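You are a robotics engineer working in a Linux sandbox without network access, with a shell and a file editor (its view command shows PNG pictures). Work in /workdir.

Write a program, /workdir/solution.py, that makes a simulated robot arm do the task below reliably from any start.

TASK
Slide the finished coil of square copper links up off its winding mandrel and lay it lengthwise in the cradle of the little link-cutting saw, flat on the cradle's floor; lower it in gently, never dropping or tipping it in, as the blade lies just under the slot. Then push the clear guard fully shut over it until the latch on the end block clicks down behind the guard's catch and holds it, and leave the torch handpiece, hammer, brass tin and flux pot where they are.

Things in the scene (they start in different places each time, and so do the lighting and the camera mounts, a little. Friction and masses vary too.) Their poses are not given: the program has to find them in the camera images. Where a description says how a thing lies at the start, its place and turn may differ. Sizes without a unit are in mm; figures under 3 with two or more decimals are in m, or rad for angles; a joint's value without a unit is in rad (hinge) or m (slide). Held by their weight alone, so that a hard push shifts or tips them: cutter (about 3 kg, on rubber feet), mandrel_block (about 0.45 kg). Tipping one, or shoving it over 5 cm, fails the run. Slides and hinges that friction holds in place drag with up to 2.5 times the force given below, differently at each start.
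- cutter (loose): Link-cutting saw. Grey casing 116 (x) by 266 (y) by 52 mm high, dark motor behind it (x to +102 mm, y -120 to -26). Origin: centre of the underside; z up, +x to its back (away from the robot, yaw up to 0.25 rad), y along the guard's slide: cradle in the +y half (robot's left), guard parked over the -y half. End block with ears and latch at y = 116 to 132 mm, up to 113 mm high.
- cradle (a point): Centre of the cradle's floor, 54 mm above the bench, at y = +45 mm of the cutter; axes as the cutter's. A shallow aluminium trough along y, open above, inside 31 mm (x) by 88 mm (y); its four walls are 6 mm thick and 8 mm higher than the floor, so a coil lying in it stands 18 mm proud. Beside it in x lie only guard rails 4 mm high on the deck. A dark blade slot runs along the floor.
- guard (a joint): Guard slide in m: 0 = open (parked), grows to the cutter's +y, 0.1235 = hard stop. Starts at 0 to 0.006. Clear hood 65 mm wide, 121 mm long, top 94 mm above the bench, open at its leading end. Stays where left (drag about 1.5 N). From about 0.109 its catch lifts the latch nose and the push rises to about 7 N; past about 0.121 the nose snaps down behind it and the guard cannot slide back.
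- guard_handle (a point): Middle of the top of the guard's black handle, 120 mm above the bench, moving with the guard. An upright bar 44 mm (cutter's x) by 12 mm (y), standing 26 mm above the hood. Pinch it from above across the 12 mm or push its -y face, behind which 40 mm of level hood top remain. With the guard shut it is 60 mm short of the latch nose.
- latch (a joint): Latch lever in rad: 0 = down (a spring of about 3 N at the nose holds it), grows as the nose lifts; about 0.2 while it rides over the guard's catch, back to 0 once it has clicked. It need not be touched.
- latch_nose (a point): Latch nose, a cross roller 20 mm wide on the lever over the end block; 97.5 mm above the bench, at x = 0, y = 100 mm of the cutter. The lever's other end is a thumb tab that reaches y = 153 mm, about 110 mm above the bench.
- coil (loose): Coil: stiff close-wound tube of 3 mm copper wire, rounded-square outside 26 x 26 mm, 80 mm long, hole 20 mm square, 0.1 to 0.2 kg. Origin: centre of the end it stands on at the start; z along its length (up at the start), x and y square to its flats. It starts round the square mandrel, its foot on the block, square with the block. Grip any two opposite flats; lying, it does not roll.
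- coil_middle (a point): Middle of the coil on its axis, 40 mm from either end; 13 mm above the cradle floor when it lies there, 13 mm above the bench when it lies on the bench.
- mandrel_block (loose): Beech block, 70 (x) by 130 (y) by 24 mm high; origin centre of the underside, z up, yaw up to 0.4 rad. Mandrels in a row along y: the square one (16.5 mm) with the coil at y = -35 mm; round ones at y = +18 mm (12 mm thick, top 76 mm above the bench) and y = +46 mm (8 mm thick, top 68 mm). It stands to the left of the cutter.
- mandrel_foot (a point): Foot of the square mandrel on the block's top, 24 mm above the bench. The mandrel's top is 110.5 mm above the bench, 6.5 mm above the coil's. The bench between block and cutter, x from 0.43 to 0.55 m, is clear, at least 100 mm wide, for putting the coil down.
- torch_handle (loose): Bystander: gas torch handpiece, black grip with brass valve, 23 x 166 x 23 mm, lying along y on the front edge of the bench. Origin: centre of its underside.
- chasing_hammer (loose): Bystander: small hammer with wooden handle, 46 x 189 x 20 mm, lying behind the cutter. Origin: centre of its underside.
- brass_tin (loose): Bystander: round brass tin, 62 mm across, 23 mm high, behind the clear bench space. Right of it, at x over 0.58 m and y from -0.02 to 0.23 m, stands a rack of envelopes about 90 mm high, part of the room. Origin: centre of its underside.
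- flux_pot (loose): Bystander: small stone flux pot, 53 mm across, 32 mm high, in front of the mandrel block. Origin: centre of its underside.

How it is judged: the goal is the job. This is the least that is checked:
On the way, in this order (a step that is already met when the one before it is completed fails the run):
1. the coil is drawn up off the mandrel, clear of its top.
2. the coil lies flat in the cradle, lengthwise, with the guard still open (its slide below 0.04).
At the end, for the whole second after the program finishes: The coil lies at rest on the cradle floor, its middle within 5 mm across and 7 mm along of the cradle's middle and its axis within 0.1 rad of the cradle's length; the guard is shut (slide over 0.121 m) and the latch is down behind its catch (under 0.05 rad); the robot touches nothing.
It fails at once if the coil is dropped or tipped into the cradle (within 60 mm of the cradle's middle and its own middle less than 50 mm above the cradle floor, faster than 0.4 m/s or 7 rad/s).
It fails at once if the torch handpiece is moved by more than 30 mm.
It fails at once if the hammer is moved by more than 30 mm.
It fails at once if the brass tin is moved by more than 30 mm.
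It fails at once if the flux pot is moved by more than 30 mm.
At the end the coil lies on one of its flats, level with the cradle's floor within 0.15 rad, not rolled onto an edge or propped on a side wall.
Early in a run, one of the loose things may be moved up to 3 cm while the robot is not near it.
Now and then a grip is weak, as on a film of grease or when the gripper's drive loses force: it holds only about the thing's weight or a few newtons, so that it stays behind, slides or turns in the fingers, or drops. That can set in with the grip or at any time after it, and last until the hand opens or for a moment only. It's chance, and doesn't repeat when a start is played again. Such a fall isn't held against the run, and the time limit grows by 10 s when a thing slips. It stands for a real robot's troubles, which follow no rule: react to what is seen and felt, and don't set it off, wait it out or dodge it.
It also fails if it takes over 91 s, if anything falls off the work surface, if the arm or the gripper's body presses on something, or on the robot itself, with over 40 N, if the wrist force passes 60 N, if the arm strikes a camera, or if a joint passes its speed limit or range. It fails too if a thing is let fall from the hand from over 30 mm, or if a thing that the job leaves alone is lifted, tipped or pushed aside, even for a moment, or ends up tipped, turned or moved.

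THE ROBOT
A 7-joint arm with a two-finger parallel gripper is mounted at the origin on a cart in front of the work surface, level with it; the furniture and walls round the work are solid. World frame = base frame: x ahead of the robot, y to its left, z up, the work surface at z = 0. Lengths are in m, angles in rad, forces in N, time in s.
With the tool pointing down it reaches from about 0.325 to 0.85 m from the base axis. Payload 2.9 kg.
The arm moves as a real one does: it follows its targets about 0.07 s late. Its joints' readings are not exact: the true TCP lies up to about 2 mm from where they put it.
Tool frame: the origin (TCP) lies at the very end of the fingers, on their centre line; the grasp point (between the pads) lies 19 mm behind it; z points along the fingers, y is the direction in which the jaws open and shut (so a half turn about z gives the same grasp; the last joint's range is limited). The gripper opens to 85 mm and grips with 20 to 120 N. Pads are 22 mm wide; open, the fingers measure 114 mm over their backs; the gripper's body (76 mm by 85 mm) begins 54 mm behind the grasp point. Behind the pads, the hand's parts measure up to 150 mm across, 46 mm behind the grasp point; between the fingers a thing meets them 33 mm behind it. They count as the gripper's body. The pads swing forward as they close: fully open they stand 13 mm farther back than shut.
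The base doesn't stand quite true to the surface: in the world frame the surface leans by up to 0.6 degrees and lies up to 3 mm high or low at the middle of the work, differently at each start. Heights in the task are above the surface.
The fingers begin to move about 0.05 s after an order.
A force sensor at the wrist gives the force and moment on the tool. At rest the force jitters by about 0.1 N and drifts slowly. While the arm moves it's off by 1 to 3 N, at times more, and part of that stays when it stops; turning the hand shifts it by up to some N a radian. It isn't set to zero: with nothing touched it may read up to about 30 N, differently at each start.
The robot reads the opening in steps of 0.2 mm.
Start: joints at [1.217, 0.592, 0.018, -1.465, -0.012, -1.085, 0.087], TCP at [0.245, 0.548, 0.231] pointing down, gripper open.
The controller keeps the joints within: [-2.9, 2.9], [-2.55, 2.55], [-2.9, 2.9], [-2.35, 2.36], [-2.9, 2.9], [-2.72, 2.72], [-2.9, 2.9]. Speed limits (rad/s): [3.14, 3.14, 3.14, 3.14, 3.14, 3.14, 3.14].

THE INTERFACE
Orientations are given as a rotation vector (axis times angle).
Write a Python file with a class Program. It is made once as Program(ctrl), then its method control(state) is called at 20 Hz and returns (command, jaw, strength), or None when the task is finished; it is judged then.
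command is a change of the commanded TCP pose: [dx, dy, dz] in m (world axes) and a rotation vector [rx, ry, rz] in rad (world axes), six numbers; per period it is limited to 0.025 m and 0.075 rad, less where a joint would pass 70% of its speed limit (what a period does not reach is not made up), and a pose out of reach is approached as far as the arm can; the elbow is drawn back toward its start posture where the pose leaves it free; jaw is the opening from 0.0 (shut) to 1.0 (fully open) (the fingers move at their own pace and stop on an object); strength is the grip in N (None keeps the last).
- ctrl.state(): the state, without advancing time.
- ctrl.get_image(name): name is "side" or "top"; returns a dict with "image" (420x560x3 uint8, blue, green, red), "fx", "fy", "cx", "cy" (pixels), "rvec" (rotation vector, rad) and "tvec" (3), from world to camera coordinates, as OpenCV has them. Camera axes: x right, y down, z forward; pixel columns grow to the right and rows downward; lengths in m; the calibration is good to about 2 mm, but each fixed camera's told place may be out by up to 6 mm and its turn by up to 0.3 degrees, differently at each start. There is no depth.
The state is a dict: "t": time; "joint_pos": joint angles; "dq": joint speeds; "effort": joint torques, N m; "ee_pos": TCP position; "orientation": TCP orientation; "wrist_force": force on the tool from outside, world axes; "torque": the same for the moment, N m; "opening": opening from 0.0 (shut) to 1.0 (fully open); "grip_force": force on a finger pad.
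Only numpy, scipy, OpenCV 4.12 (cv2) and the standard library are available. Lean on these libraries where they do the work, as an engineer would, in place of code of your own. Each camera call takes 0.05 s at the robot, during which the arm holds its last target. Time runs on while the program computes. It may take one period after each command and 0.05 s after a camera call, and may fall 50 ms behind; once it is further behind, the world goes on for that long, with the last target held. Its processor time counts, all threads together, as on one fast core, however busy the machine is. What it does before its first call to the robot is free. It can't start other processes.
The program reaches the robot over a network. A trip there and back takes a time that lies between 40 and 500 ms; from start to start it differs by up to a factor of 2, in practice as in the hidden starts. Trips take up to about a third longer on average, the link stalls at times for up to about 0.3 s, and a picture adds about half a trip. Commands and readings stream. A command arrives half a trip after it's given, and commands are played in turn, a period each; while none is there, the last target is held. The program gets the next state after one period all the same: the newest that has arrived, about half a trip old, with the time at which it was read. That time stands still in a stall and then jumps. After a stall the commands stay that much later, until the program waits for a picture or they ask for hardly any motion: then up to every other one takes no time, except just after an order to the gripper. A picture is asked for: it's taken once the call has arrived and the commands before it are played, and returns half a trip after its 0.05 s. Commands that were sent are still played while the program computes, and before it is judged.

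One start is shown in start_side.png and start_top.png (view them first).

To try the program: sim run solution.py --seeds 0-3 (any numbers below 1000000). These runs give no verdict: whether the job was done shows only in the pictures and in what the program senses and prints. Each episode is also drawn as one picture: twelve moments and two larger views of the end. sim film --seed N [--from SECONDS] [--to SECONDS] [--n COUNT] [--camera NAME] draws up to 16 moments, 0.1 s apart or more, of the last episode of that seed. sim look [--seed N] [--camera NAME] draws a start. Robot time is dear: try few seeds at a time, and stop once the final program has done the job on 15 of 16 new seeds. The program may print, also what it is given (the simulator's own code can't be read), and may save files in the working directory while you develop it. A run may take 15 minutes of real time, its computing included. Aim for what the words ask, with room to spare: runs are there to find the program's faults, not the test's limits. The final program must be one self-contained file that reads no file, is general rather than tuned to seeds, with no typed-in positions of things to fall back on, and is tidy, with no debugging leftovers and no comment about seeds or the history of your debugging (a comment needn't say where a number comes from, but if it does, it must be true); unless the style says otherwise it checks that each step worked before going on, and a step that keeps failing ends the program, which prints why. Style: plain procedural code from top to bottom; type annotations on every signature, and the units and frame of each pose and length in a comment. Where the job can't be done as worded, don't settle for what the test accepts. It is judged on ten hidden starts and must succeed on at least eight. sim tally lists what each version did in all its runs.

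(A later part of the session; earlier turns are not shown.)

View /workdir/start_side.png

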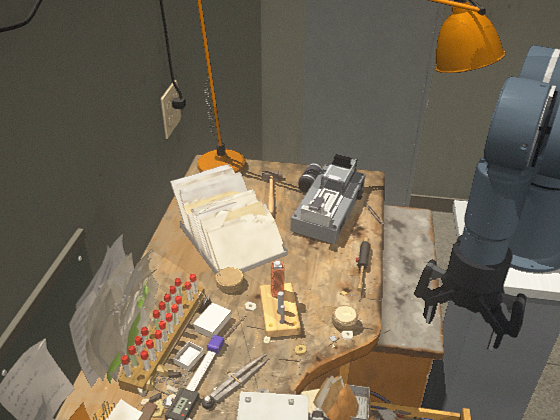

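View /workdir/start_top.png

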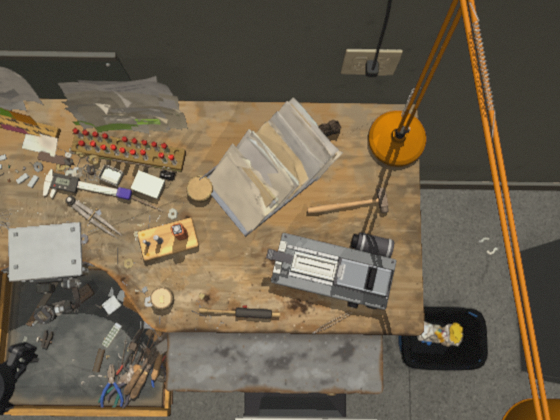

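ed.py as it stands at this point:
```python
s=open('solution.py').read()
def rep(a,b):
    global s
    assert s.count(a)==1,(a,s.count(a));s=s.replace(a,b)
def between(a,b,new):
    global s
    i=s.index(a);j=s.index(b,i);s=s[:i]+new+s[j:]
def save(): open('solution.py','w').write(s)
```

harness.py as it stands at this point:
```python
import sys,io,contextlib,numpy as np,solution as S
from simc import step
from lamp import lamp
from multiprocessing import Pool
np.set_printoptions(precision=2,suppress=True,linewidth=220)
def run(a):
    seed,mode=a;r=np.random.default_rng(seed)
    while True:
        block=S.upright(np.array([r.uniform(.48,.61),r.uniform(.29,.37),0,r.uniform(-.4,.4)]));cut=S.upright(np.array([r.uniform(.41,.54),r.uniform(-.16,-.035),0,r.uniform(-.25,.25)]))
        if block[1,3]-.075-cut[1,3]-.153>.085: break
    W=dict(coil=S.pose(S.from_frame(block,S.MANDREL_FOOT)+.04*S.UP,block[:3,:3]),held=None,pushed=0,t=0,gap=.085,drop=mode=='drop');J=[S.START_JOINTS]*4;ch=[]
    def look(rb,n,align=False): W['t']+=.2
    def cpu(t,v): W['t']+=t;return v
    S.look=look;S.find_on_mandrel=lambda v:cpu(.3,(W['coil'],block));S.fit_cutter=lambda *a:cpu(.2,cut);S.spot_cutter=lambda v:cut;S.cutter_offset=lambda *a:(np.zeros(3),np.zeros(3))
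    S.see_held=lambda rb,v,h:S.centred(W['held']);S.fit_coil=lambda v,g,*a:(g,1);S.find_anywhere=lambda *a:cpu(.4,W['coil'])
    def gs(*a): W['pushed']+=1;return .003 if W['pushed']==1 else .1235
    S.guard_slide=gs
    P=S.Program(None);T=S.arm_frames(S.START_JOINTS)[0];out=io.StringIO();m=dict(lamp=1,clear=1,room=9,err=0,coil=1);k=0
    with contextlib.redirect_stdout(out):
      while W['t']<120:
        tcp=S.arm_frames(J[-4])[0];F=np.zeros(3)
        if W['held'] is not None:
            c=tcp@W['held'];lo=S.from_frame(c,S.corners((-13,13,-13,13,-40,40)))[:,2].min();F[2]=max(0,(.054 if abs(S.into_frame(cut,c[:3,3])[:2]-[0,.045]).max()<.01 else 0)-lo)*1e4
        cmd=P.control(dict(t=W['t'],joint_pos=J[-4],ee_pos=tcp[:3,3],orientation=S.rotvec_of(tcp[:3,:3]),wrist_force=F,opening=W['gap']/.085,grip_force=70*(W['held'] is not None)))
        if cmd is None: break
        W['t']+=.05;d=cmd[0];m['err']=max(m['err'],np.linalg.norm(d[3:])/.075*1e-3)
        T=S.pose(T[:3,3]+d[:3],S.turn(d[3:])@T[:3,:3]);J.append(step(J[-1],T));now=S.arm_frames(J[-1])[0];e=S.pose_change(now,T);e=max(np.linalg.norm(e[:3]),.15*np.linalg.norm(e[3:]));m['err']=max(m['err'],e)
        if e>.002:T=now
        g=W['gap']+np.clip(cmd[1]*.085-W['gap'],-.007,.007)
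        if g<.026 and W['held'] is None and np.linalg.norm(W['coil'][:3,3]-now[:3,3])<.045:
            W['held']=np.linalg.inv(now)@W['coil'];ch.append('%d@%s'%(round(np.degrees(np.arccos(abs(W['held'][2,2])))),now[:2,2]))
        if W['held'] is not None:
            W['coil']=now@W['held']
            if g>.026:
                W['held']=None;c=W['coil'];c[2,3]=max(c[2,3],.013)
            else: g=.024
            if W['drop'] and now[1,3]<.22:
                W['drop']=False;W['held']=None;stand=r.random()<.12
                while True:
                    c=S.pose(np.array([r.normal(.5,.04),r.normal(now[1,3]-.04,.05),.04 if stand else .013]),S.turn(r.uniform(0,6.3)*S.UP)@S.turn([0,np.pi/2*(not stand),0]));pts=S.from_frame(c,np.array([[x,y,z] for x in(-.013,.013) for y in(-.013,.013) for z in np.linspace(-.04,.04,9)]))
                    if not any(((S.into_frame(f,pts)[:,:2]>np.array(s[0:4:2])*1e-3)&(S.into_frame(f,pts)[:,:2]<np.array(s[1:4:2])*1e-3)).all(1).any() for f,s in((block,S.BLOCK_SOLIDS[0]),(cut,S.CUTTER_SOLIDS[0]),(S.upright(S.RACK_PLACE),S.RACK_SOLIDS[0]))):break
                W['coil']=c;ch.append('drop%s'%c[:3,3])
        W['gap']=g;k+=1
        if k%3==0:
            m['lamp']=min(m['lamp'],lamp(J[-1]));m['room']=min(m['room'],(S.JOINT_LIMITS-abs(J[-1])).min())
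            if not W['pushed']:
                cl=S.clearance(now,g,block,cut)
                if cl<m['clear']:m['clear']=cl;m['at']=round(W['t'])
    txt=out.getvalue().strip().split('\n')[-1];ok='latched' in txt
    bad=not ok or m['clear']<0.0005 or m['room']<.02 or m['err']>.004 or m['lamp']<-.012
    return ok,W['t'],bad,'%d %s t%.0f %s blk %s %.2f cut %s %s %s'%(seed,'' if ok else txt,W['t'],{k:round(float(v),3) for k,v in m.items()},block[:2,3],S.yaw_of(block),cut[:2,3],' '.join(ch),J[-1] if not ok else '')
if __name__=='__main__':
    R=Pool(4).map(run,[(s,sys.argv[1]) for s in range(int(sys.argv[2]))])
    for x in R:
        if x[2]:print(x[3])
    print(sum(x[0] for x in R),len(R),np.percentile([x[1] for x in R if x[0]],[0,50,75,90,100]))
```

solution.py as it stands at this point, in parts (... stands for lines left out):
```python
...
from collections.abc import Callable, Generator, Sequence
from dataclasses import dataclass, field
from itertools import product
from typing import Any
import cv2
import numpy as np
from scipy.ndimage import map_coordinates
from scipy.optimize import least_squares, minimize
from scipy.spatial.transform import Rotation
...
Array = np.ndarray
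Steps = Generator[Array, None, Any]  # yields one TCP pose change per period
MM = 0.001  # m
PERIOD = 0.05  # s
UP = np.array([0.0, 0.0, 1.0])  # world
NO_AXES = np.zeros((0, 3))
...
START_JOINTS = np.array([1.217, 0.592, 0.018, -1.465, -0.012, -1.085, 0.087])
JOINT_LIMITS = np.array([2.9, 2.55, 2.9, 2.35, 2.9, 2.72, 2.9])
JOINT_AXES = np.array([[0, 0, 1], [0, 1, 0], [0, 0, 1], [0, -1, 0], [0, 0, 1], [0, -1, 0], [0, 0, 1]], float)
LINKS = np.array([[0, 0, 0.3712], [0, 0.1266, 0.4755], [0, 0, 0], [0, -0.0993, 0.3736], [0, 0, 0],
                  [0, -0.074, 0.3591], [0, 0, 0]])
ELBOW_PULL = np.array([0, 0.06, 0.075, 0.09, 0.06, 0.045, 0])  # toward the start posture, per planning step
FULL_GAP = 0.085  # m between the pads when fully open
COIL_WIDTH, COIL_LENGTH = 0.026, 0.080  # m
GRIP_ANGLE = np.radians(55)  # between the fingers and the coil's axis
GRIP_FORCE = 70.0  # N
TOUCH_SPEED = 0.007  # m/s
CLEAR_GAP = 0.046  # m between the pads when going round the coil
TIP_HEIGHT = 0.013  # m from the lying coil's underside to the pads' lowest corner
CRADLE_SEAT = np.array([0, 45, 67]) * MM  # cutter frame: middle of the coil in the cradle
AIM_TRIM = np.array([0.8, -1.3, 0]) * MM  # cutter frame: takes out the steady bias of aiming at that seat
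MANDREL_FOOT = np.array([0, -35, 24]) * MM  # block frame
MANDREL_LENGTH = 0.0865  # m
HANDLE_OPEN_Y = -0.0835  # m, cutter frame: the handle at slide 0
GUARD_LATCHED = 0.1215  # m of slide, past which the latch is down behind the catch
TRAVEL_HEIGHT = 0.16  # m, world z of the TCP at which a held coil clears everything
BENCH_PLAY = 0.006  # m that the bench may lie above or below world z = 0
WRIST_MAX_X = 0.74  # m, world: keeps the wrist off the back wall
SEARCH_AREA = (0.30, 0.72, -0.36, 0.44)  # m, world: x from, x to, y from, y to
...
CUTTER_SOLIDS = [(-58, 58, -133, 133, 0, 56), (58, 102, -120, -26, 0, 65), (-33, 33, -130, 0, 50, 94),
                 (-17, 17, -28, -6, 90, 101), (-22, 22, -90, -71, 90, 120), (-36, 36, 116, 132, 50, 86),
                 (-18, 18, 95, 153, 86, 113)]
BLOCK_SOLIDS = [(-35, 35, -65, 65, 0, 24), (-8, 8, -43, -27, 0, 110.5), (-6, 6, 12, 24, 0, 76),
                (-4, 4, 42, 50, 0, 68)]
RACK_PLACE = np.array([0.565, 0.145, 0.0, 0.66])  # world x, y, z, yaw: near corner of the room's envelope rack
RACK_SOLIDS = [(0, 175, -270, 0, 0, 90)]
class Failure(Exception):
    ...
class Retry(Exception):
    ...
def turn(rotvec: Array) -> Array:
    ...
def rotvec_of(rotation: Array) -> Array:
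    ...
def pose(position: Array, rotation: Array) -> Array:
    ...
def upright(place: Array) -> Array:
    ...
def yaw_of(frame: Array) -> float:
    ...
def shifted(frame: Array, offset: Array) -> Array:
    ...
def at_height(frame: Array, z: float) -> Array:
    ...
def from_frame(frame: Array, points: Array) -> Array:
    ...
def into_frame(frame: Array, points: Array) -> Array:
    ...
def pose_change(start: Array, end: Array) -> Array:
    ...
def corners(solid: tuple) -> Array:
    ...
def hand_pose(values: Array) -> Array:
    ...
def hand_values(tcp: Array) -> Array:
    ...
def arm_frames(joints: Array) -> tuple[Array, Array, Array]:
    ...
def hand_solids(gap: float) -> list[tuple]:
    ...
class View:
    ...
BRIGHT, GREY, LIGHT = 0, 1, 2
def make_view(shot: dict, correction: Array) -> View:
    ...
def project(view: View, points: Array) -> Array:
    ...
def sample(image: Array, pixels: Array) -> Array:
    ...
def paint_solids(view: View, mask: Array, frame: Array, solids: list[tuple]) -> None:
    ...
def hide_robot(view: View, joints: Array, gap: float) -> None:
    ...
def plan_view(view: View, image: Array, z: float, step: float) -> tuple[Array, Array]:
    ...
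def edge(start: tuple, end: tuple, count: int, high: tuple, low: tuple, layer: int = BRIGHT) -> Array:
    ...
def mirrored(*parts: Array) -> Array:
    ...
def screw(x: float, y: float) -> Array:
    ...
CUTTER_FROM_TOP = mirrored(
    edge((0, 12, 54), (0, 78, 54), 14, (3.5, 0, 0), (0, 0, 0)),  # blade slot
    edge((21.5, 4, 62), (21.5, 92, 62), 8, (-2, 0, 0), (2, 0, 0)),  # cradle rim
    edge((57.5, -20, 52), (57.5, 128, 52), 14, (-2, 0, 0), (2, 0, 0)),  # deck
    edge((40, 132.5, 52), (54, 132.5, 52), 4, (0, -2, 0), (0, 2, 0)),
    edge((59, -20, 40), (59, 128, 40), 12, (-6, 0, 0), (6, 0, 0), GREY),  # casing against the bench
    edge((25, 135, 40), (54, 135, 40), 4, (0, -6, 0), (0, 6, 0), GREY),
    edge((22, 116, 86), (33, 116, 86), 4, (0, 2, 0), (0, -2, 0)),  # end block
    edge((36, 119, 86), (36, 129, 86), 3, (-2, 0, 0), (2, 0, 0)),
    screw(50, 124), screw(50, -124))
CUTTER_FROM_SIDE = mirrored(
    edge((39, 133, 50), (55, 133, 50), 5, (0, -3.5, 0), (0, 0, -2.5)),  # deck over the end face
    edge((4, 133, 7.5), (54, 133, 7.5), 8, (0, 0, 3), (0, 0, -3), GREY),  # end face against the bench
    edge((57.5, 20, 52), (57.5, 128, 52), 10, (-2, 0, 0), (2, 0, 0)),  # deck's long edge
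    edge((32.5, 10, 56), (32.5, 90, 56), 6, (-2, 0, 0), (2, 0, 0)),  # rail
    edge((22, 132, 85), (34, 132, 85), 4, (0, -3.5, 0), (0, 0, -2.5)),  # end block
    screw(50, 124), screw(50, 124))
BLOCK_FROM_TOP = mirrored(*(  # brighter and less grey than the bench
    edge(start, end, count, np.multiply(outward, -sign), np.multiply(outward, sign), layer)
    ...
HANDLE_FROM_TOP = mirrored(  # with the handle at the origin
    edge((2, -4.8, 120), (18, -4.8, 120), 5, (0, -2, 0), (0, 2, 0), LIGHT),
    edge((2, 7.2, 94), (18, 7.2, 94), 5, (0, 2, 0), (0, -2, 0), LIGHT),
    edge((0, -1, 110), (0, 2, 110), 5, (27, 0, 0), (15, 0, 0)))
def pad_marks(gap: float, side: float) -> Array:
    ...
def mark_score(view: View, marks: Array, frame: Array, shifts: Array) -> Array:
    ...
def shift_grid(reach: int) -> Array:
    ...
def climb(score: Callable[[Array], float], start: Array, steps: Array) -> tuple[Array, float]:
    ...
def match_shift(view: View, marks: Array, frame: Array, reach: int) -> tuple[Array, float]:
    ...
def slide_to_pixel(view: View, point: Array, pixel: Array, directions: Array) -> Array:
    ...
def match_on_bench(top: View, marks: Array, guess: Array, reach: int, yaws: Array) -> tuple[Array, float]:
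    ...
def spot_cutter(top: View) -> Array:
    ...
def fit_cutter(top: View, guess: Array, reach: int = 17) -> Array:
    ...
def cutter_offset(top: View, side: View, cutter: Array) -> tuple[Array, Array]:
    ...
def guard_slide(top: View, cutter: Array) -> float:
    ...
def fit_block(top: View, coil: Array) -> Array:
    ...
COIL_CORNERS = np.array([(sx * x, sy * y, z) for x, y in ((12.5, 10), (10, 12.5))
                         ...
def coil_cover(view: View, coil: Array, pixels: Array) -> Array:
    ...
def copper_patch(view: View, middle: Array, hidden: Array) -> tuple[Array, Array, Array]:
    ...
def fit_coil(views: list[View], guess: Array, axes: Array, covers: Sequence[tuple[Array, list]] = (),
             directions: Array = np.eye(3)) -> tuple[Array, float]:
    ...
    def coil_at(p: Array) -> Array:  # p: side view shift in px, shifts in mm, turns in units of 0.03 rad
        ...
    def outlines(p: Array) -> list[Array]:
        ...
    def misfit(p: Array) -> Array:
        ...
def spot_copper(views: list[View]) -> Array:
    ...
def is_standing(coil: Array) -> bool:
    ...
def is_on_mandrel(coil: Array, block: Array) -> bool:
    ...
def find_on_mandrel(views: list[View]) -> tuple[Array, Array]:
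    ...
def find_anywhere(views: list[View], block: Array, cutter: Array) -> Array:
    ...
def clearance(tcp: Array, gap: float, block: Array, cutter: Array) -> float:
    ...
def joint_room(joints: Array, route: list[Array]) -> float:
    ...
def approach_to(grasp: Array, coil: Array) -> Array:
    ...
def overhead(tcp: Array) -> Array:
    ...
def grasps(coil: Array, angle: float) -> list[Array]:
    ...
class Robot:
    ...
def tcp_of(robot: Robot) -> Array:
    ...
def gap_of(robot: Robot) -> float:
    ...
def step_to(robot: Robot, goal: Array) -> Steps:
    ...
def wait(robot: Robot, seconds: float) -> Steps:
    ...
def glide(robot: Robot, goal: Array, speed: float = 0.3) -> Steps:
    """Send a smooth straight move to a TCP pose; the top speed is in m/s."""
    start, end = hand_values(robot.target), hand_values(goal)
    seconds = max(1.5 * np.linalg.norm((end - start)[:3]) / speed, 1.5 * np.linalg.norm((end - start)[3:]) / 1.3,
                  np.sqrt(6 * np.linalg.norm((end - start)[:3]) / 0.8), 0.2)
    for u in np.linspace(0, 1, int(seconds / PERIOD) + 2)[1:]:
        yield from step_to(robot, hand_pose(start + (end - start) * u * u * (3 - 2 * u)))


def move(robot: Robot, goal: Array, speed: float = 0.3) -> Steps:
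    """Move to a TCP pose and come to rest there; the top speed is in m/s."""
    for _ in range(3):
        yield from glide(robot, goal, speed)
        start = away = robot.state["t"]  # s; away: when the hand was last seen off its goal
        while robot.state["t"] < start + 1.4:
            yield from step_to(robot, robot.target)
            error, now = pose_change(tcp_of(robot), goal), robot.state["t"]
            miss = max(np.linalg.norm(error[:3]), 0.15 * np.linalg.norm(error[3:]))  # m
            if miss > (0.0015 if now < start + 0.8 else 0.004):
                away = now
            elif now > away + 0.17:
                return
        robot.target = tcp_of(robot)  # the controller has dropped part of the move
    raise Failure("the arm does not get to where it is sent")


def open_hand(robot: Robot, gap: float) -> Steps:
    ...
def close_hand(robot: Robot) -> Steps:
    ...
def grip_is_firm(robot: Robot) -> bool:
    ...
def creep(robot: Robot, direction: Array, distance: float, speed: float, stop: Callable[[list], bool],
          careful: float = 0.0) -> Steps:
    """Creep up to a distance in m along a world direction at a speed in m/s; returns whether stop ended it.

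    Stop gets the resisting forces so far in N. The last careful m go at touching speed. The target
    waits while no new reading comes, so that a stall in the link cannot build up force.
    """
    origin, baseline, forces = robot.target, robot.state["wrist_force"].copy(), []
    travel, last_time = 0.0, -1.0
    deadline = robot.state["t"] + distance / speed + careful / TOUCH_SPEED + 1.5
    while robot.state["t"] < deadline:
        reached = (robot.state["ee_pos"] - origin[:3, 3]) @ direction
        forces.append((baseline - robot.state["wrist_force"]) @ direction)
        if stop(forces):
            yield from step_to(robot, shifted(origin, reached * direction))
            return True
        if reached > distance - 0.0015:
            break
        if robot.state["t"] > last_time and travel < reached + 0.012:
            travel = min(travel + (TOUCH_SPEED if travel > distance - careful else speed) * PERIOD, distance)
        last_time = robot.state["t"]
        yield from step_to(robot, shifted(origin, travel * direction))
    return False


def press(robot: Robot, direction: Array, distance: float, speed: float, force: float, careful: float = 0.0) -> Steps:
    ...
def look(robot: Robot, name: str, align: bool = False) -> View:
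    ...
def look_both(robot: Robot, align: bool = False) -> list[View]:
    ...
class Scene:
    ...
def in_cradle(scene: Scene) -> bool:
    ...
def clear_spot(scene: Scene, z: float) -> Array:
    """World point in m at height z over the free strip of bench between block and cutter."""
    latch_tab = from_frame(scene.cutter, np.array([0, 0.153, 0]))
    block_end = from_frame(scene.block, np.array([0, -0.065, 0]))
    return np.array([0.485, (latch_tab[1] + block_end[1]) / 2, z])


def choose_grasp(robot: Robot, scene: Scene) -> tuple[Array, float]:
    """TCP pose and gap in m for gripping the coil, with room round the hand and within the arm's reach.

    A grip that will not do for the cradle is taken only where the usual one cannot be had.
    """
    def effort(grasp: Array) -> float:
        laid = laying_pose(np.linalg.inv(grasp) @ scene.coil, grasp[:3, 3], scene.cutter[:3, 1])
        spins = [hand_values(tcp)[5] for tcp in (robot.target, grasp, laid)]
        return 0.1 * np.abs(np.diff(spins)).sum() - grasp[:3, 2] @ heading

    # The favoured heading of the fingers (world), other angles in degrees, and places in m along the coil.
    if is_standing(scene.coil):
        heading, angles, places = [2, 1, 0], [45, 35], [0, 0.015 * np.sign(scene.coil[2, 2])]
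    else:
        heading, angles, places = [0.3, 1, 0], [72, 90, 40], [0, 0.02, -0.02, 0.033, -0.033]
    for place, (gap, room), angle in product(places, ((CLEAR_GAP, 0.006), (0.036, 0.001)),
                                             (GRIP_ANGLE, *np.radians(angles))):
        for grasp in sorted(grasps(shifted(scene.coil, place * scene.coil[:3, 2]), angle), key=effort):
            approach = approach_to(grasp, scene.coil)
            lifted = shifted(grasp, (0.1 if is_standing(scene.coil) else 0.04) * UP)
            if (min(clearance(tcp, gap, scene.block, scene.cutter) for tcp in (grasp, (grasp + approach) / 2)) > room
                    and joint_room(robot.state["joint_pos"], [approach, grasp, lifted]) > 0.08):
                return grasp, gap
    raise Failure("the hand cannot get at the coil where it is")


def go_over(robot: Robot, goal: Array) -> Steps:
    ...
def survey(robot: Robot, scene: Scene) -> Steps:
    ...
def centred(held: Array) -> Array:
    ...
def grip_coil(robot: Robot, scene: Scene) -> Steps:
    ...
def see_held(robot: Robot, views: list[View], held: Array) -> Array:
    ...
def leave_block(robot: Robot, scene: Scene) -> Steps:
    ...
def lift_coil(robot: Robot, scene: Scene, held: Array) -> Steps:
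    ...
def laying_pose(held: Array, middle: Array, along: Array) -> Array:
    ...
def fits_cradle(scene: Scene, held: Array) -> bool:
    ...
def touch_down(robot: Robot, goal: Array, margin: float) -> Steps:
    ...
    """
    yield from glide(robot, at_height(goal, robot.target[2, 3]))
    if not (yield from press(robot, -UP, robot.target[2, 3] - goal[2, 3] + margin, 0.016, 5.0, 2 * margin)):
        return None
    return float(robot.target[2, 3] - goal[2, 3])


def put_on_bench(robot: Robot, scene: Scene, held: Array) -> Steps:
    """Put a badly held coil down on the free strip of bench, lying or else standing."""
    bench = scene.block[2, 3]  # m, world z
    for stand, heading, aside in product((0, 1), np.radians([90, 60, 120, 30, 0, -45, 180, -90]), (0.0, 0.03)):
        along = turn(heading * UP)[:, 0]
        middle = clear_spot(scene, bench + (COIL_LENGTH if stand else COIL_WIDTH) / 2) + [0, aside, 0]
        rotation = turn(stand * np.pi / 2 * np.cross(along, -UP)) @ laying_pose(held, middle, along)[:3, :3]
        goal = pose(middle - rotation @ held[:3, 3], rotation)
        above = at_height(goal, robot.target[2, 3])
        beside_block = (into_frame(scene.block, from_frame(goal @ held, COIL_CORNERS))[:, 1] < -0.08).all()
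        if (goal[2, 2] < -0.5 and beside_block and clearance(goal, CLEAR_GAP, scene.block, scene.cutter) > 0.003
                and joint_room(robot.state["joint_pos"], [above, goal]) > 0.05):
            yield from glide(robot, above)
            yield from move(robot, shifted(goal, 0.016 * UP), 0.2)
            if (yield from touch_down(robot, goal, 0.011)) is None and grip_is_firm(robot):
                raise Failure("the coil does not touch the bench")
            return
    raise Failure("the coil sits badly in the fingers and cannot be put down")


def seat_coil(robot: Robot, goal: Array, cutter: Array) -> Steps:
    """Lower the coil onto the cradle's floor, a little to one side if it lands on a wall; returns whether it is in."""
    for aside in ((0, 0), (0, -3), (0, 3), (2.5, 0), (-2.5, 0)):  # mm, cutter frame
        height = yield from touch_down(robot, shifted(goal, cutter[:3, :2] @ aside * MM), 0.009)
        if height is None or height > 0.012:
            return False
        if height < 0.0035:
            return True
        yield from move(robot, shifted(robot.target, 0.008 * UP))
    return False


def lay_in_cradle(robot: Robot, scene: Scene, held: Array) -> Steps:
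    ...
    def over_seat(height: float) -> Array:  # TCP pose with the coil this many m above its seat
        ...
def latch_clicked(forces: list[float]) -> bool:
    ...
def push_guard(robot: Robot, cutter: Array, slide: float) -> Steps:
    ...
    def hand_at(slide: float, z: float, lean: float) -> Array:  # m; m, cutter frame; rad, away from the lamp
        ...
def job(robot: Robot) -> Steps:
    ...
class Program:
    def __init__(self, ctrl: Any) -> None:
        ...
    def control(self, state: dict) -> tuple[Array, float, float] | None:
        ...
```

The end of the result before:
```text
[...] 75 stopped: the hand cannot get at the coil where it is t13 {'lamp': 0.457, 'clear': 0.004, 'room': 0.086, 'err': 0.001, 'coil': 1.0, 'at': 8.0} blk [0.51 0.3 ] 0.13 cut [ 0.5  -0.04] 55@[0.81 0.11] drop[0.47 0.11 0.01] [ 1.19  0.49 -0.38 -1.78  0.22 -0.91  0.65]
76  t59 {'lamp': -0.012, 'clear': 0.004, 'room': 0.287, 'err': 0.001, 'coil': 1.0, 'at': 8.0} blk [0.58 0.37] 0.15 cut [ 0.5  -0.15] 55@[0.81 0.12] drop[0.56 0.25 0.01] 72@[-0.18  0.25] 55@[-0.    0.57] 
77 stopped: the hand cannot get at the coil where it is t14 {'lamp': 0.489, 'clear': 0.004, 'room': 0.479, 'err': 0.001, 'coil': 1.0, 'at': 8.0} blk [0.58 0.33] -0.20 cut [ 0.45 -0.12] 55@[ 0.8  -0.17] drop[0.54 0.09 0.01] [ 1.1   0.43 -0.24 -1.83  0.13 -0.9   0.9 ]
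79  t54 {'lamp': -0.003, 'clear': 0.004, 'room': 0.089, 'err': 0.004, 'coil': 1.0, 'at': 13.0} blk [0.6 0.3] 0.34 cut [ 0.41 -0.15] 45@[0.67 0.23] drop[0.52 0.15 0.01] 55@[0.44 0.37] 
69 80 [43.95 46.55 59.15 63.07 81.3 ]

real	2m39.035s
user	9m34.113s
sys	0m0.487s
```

```bash
cd /workdir; python3 - <<'E'
from ed import *
rep("def choose_grasp(",'''def can_grip(robot: Robot, scene: Scene, coil: Array, grasp: Array, gap: float, room: float) -> bool:
    """Whether the arm reaches a grasp of the coil, and the hand, open to a gap in m, has room in m there."""
    approach = approach_to(grasp, coil)
    lifted = shifted(grasp, (0.1 if is_standing(coil) else 0.04) * UP)
    return (min(clearance(tcp, gap, scene.block, scene.cutter) for tcp in (grasp, (grasp + approach) / 2)) > room
            and joint_room(robot.state["joint_pos"], [approach, grasp, lifted]) > 0.08)


def choose_grasp(''')
between("            approach = approach_to(grasp, scene.coil)\n            lifted","                return grasp, gap","            if can_grip(robot, scene, scene.coil, grasp, gap, room):\n")
between("def put_on_bench","def seat_coil",'''def put_on_bench(robot: Robot, scene: Scene, held: Array) -> Steps:
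    """Put a badly held coil on the free strip of bench, lying or else standing, where it can be gripped well."""
    bench = scene.block[2, 3]  # m, world z
    headings = np.radians([90, 60, 30, 120, 0, -30, -60, 150, 180, -90])  # of the fingers, world
    for regrip, stand, heading, aside in product((True, False), (0, 1), headings, (0.0, 0.03)):
        along = turn(heading * UP)[:, 0]
        middle = clear_spot(scene, bench + (COIL_LENGTH if stand else COIL_WIDTH) / 2) + [0, aside, 0]
        rotation = turn(stand * np.pi / 2 * np.cross(along, -UP)) @ laying_pose(held, middle, along)[:3, :3]
        goal = pose(middle - rotation @ held[:3, 3], rotation)
        above, coil = at_height(goal, robot.target[2, 3]), goal @ held
        beside_block = (into_frame(scene.block, from_frame(coil, COIL_CORNERS))[:, 1] < -0.08).all()
        if (goal[2, 2] < -0.5 and beside_block and clearance(goal, CLEAR_GAP, scene.block, scene.cutter) > 0.003
                and joint_room(robot.state["joint_pos"], [above, goal]) > 0.08
                and (not regrip or any(can_grip(robot, scene, coil, grasp, CLEAR_GAP, 0.01)
                                       for grasp in grasps(coil, GRIP_ANGLE)))):
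            yield from glide(robot, above)
            yield from move(robot, shifted(goal, 0.016 * UP), 0.2)
            if (yield from touch_down(robot, goal, 0.011)) is None and grip_is_firm(robot):
                raise Failure("the coil does not touch the bench")
            return
    raise Failure("the coil sits badly in the fingers and cannot be put down")


''')
rep("else 0.004):","else 0.003):")
rep("1.5 * np.linalg.norm((end - start)[3:]) / 1.3,","1.5 * np.linalg.norm((end - start)[3:]) / 1.15,")
rep("""            travel = min(travel + (TOUCH_SPEED if travel > distance - careful else speed) * PERIOD, distance)
""","""            slow = travel > distance - careful
            travel = min(travel + (TOUCH_SPEED if slow else speed) * PERIOD, distance)
            if slow and robot.state["t"] > start + 1.0:  # once joint friction has settled, steer out what error is left
                off_line = robot.state["ee_pos"] - origin[:3, 3] - reached * direction  # m, world
                robot.target = shifted(robot.target, 0.07 * off_line)
""")
rep("""    travel, last_time = 0.0, -1.0
    deadline = robot.state["t"] + distance""","""    travel, start, last_time = 0.0, robot.state["t"], -1.0
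    deadline = start + distance""")
save()
E
export OMP_NUM_THREADS=1 OPENBLAS_NUM_THREADS=1; sed -i "s/m\['err'\]>.004/m['err']>.005/;s/<-.012/<-.025/" harness.py; python3 harness.py plain 160; python3 harness.py drop 100
```

```text
0  t41 {'lamp': 0.073, 'clear': 0.004, 'room': 0.14, 'err': 0.007, 'coil': 1.0, 'at': 10.0} blk [0.56 0.31] -0.37 cut [ 0.41 -0.06] 55@[0.29 0.76] 
37  t42 {'lamp': 0.012, 'clear': 0.004, 'room': 0.186, 'err': 0.006, 'coil': 1.0, 'at': 10.0} blk [0.57 0.34] -0.34 cut [ 0.5  -0.12] 55@[0.28 0.77] 
66  t42 {'lamp': 0.033, 'clear': 0.004, 'room': 0.247, 'err': 0.005, 'coil': 1.0, 'at': 10.0} blk [0.6  0.35] -0.34 cut [ 0.49 -0.1 ] 55@[0.27 0.77] 
98  t42 {'lamp': -0.007, 'clear': 0.004, 'room': 0.237, 'err': 0.005, 'coil': 1.0, 'at': 10.0} blk [0.6  0.36] -0.34 cut [ 0.45 -0.15] 55@[0.27 0.77] 
160 160 [37.45 38.15 38.46 41.64 58.4 ]
0  t49 {'lamp': 0.072, 'clear': 0.004, 'room': 0.14, 'err': 0.007, 'coil': 1.0, 'at': 10.0} blk [0.56 0.31] -0.37 cut [ 0.41 -0.06] 55@[0.29 0.76] drop[0.48 0.18 0.01] 55@[ 0.36 -0.44] 
4 stopped: the coil sits badly in the fingers and cannot be put down t52 {'lamp': 0.292, 'clear': 0.004, 'room': 0.052, 'err': 0.001, 'coil': 1.0, 'at': 8.0} blk [0.6  0.33] 0.38 cut [ 0.42 -0.08] 55@[0.76 0.3 ] drop[0.51 0.1  0.01] 72@[-0.3  -0.09] 72@[0.27 0.15] 72@[0.27 0.15] [ 0.57  0.56 -0.22 -1.83  0.22 -0.65  2.85]
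6 stopped: the hand cannot get at the coil where it is t14 {'lamp': 0.481, 'clear': 0.004, 'room': 0.333, 'err': 0.001, 'coil': 1.0, 'at': 8.0} blk [0.55 0.32] -0.10 cut [ 0.46 -0.04] 55@[ 0.81 -0.09] drop[0.55 0.21 0.01] [ 1.13  0.45 -0.28 -1.81  0.16 -0.9   0.83]
36 stopped: the coil could not be laid in the cradle t85 {'lamp': 0.18, 'clear': 0.004, 'room': 0.254, 'err': 0.003, 'coil': 1.0, 'at': 10.0} blk [0.5  0.32] 0.32 cut [ 0.46 -0.07] 55@[-0.25  0.78] drop[0.5  0.13 0.01] 90@[-0.  0.] 72@[0.27 0.15] 72@[0.27 0.15] 72@[0.27 0.15] 72@[0.27 0.15] [ 1.13  0.45 -0.28 -1.81  0.15 -0.9   0.52]
37  t54 {'lamp': 0.012, 'clear': 0.004, 'room': 0.142, 'err': 0.006, 'coil': 1.0, 'at': 10.0} blk [0.57 0.34] -0.34 cut [ 0.5  -0.12] 55@[0.28 0.77] drop[0.44 0.21 0.01] 55@[0.45 0.36] 
65 stopped: the coil could not be laid in the cradle t85 {'lamp': 0.284, 'clear': 0.004, 'room': 0.274, 'err': 0.001, 'coil': 1.0, 'at': 8.0} blk [0.49 0.33] -0.10 cut [ 0.44 -0.04] 55@[ 0.82 -0.08] drop[0.47 0.18 0.01] 72@[-0.31 -0.02] 72@[0.   0.31] 72@[0.   0.31] 72@[0.   0.31] 72@[0.   0.31] [ 0.94  0.36 -0.03 -1.9   0.01 -0.88  1.69]
66  t47 {'lamp': 0.033, 'clear': 0.004, 'room': 0.247, 'err': 0.005, 'coil': 1.0, 'at': 10.0} blk [0.6  0.35] -0.34 cut [ 0.49 -0.1 ] 55@[0.27 0.77] drop[0.52 0.24 0.04] 55@[ 0.69 -0.43] 
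75 stopped: the hand cannot get at the coil where it is t13 {'lamp': 0.457, 'clear': 0.004, 'room': 0.086, 'err': 0.001, 'coil': 1.0, 'at': 8.0} blk [0.51 0.3 ] 0.13 cut [ 0.5  -0.04] 55@[0.81 0.11] drop[0.47 0.11 0.01] [ 1.19  0.49 -0.38 -1.78  0.22 -0.91  0.65]
77 stopped: the hand cannot get at the coil where it is t14 {'lamp': 0.489, 'clear': 0.004, 'room': 0.479, 'err': 0.001, 'coil': 1.0, 'at': 8.0} blk [0.58 0.33] -0.20 cut [ 0.45 -0.12] 55@[ 0.8  -0.17] drop[0.54 0.09 0.01] [ 1.1   0.43 -0.24 -1.83  0.13 -0.9   0.9 ]
81 stopped: the coil could not be laid in the cradle t83 {'lamp': 0.208, 'clear': 0.004, 'room': 0.18, 'err': 0.001, 'coil': 1.0, 'at': 8.0} blk [0.54 0.31] 0.33 cut [ 0.49 -0.1 ] 45@[-0.23  0.67] drop[0.55 0.16 0.01] 72@[0.3  0.09] 72@[0.27 0.15] 72@[0.27 0.15] 72@[0.27 0.15] 72@[0.27 0.15] [ 1.13  0.45 -0.28 -1.81  0.16 -0.9   0.52]
92 stopped: the hand cannot get at the coil where it is t13 {'lamp': 0.492, 'clear': 0.004, 'room': 0.312, 'err': 0.001, 'coil': 1.0, 'at': 8.0} blk [0.56 0.3 ] -0.12 cut [ 0.45 -0.16] 55@[ 0.81 -0.1 ] drop[0.5  0.16 0.04] [ 1.19  0.49 -0.37 -1.78  0.22 -0.91  0.78]
98  t49 {'lamp': -0.008, 'clear': 0.004, 'room': 0.25, 'err': 0.005, 'coil': 1.0, 'at': 10.0} blk [0.6  0.36] -0.34 cut [ 0.45 -0.15] 55@[0.27 0.77] drop[0.52 0.19 0.01] 55@[ 0.45 -0.35] 
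92 100 [44.4  47.47 60.65 64.59 68.9 ]
```

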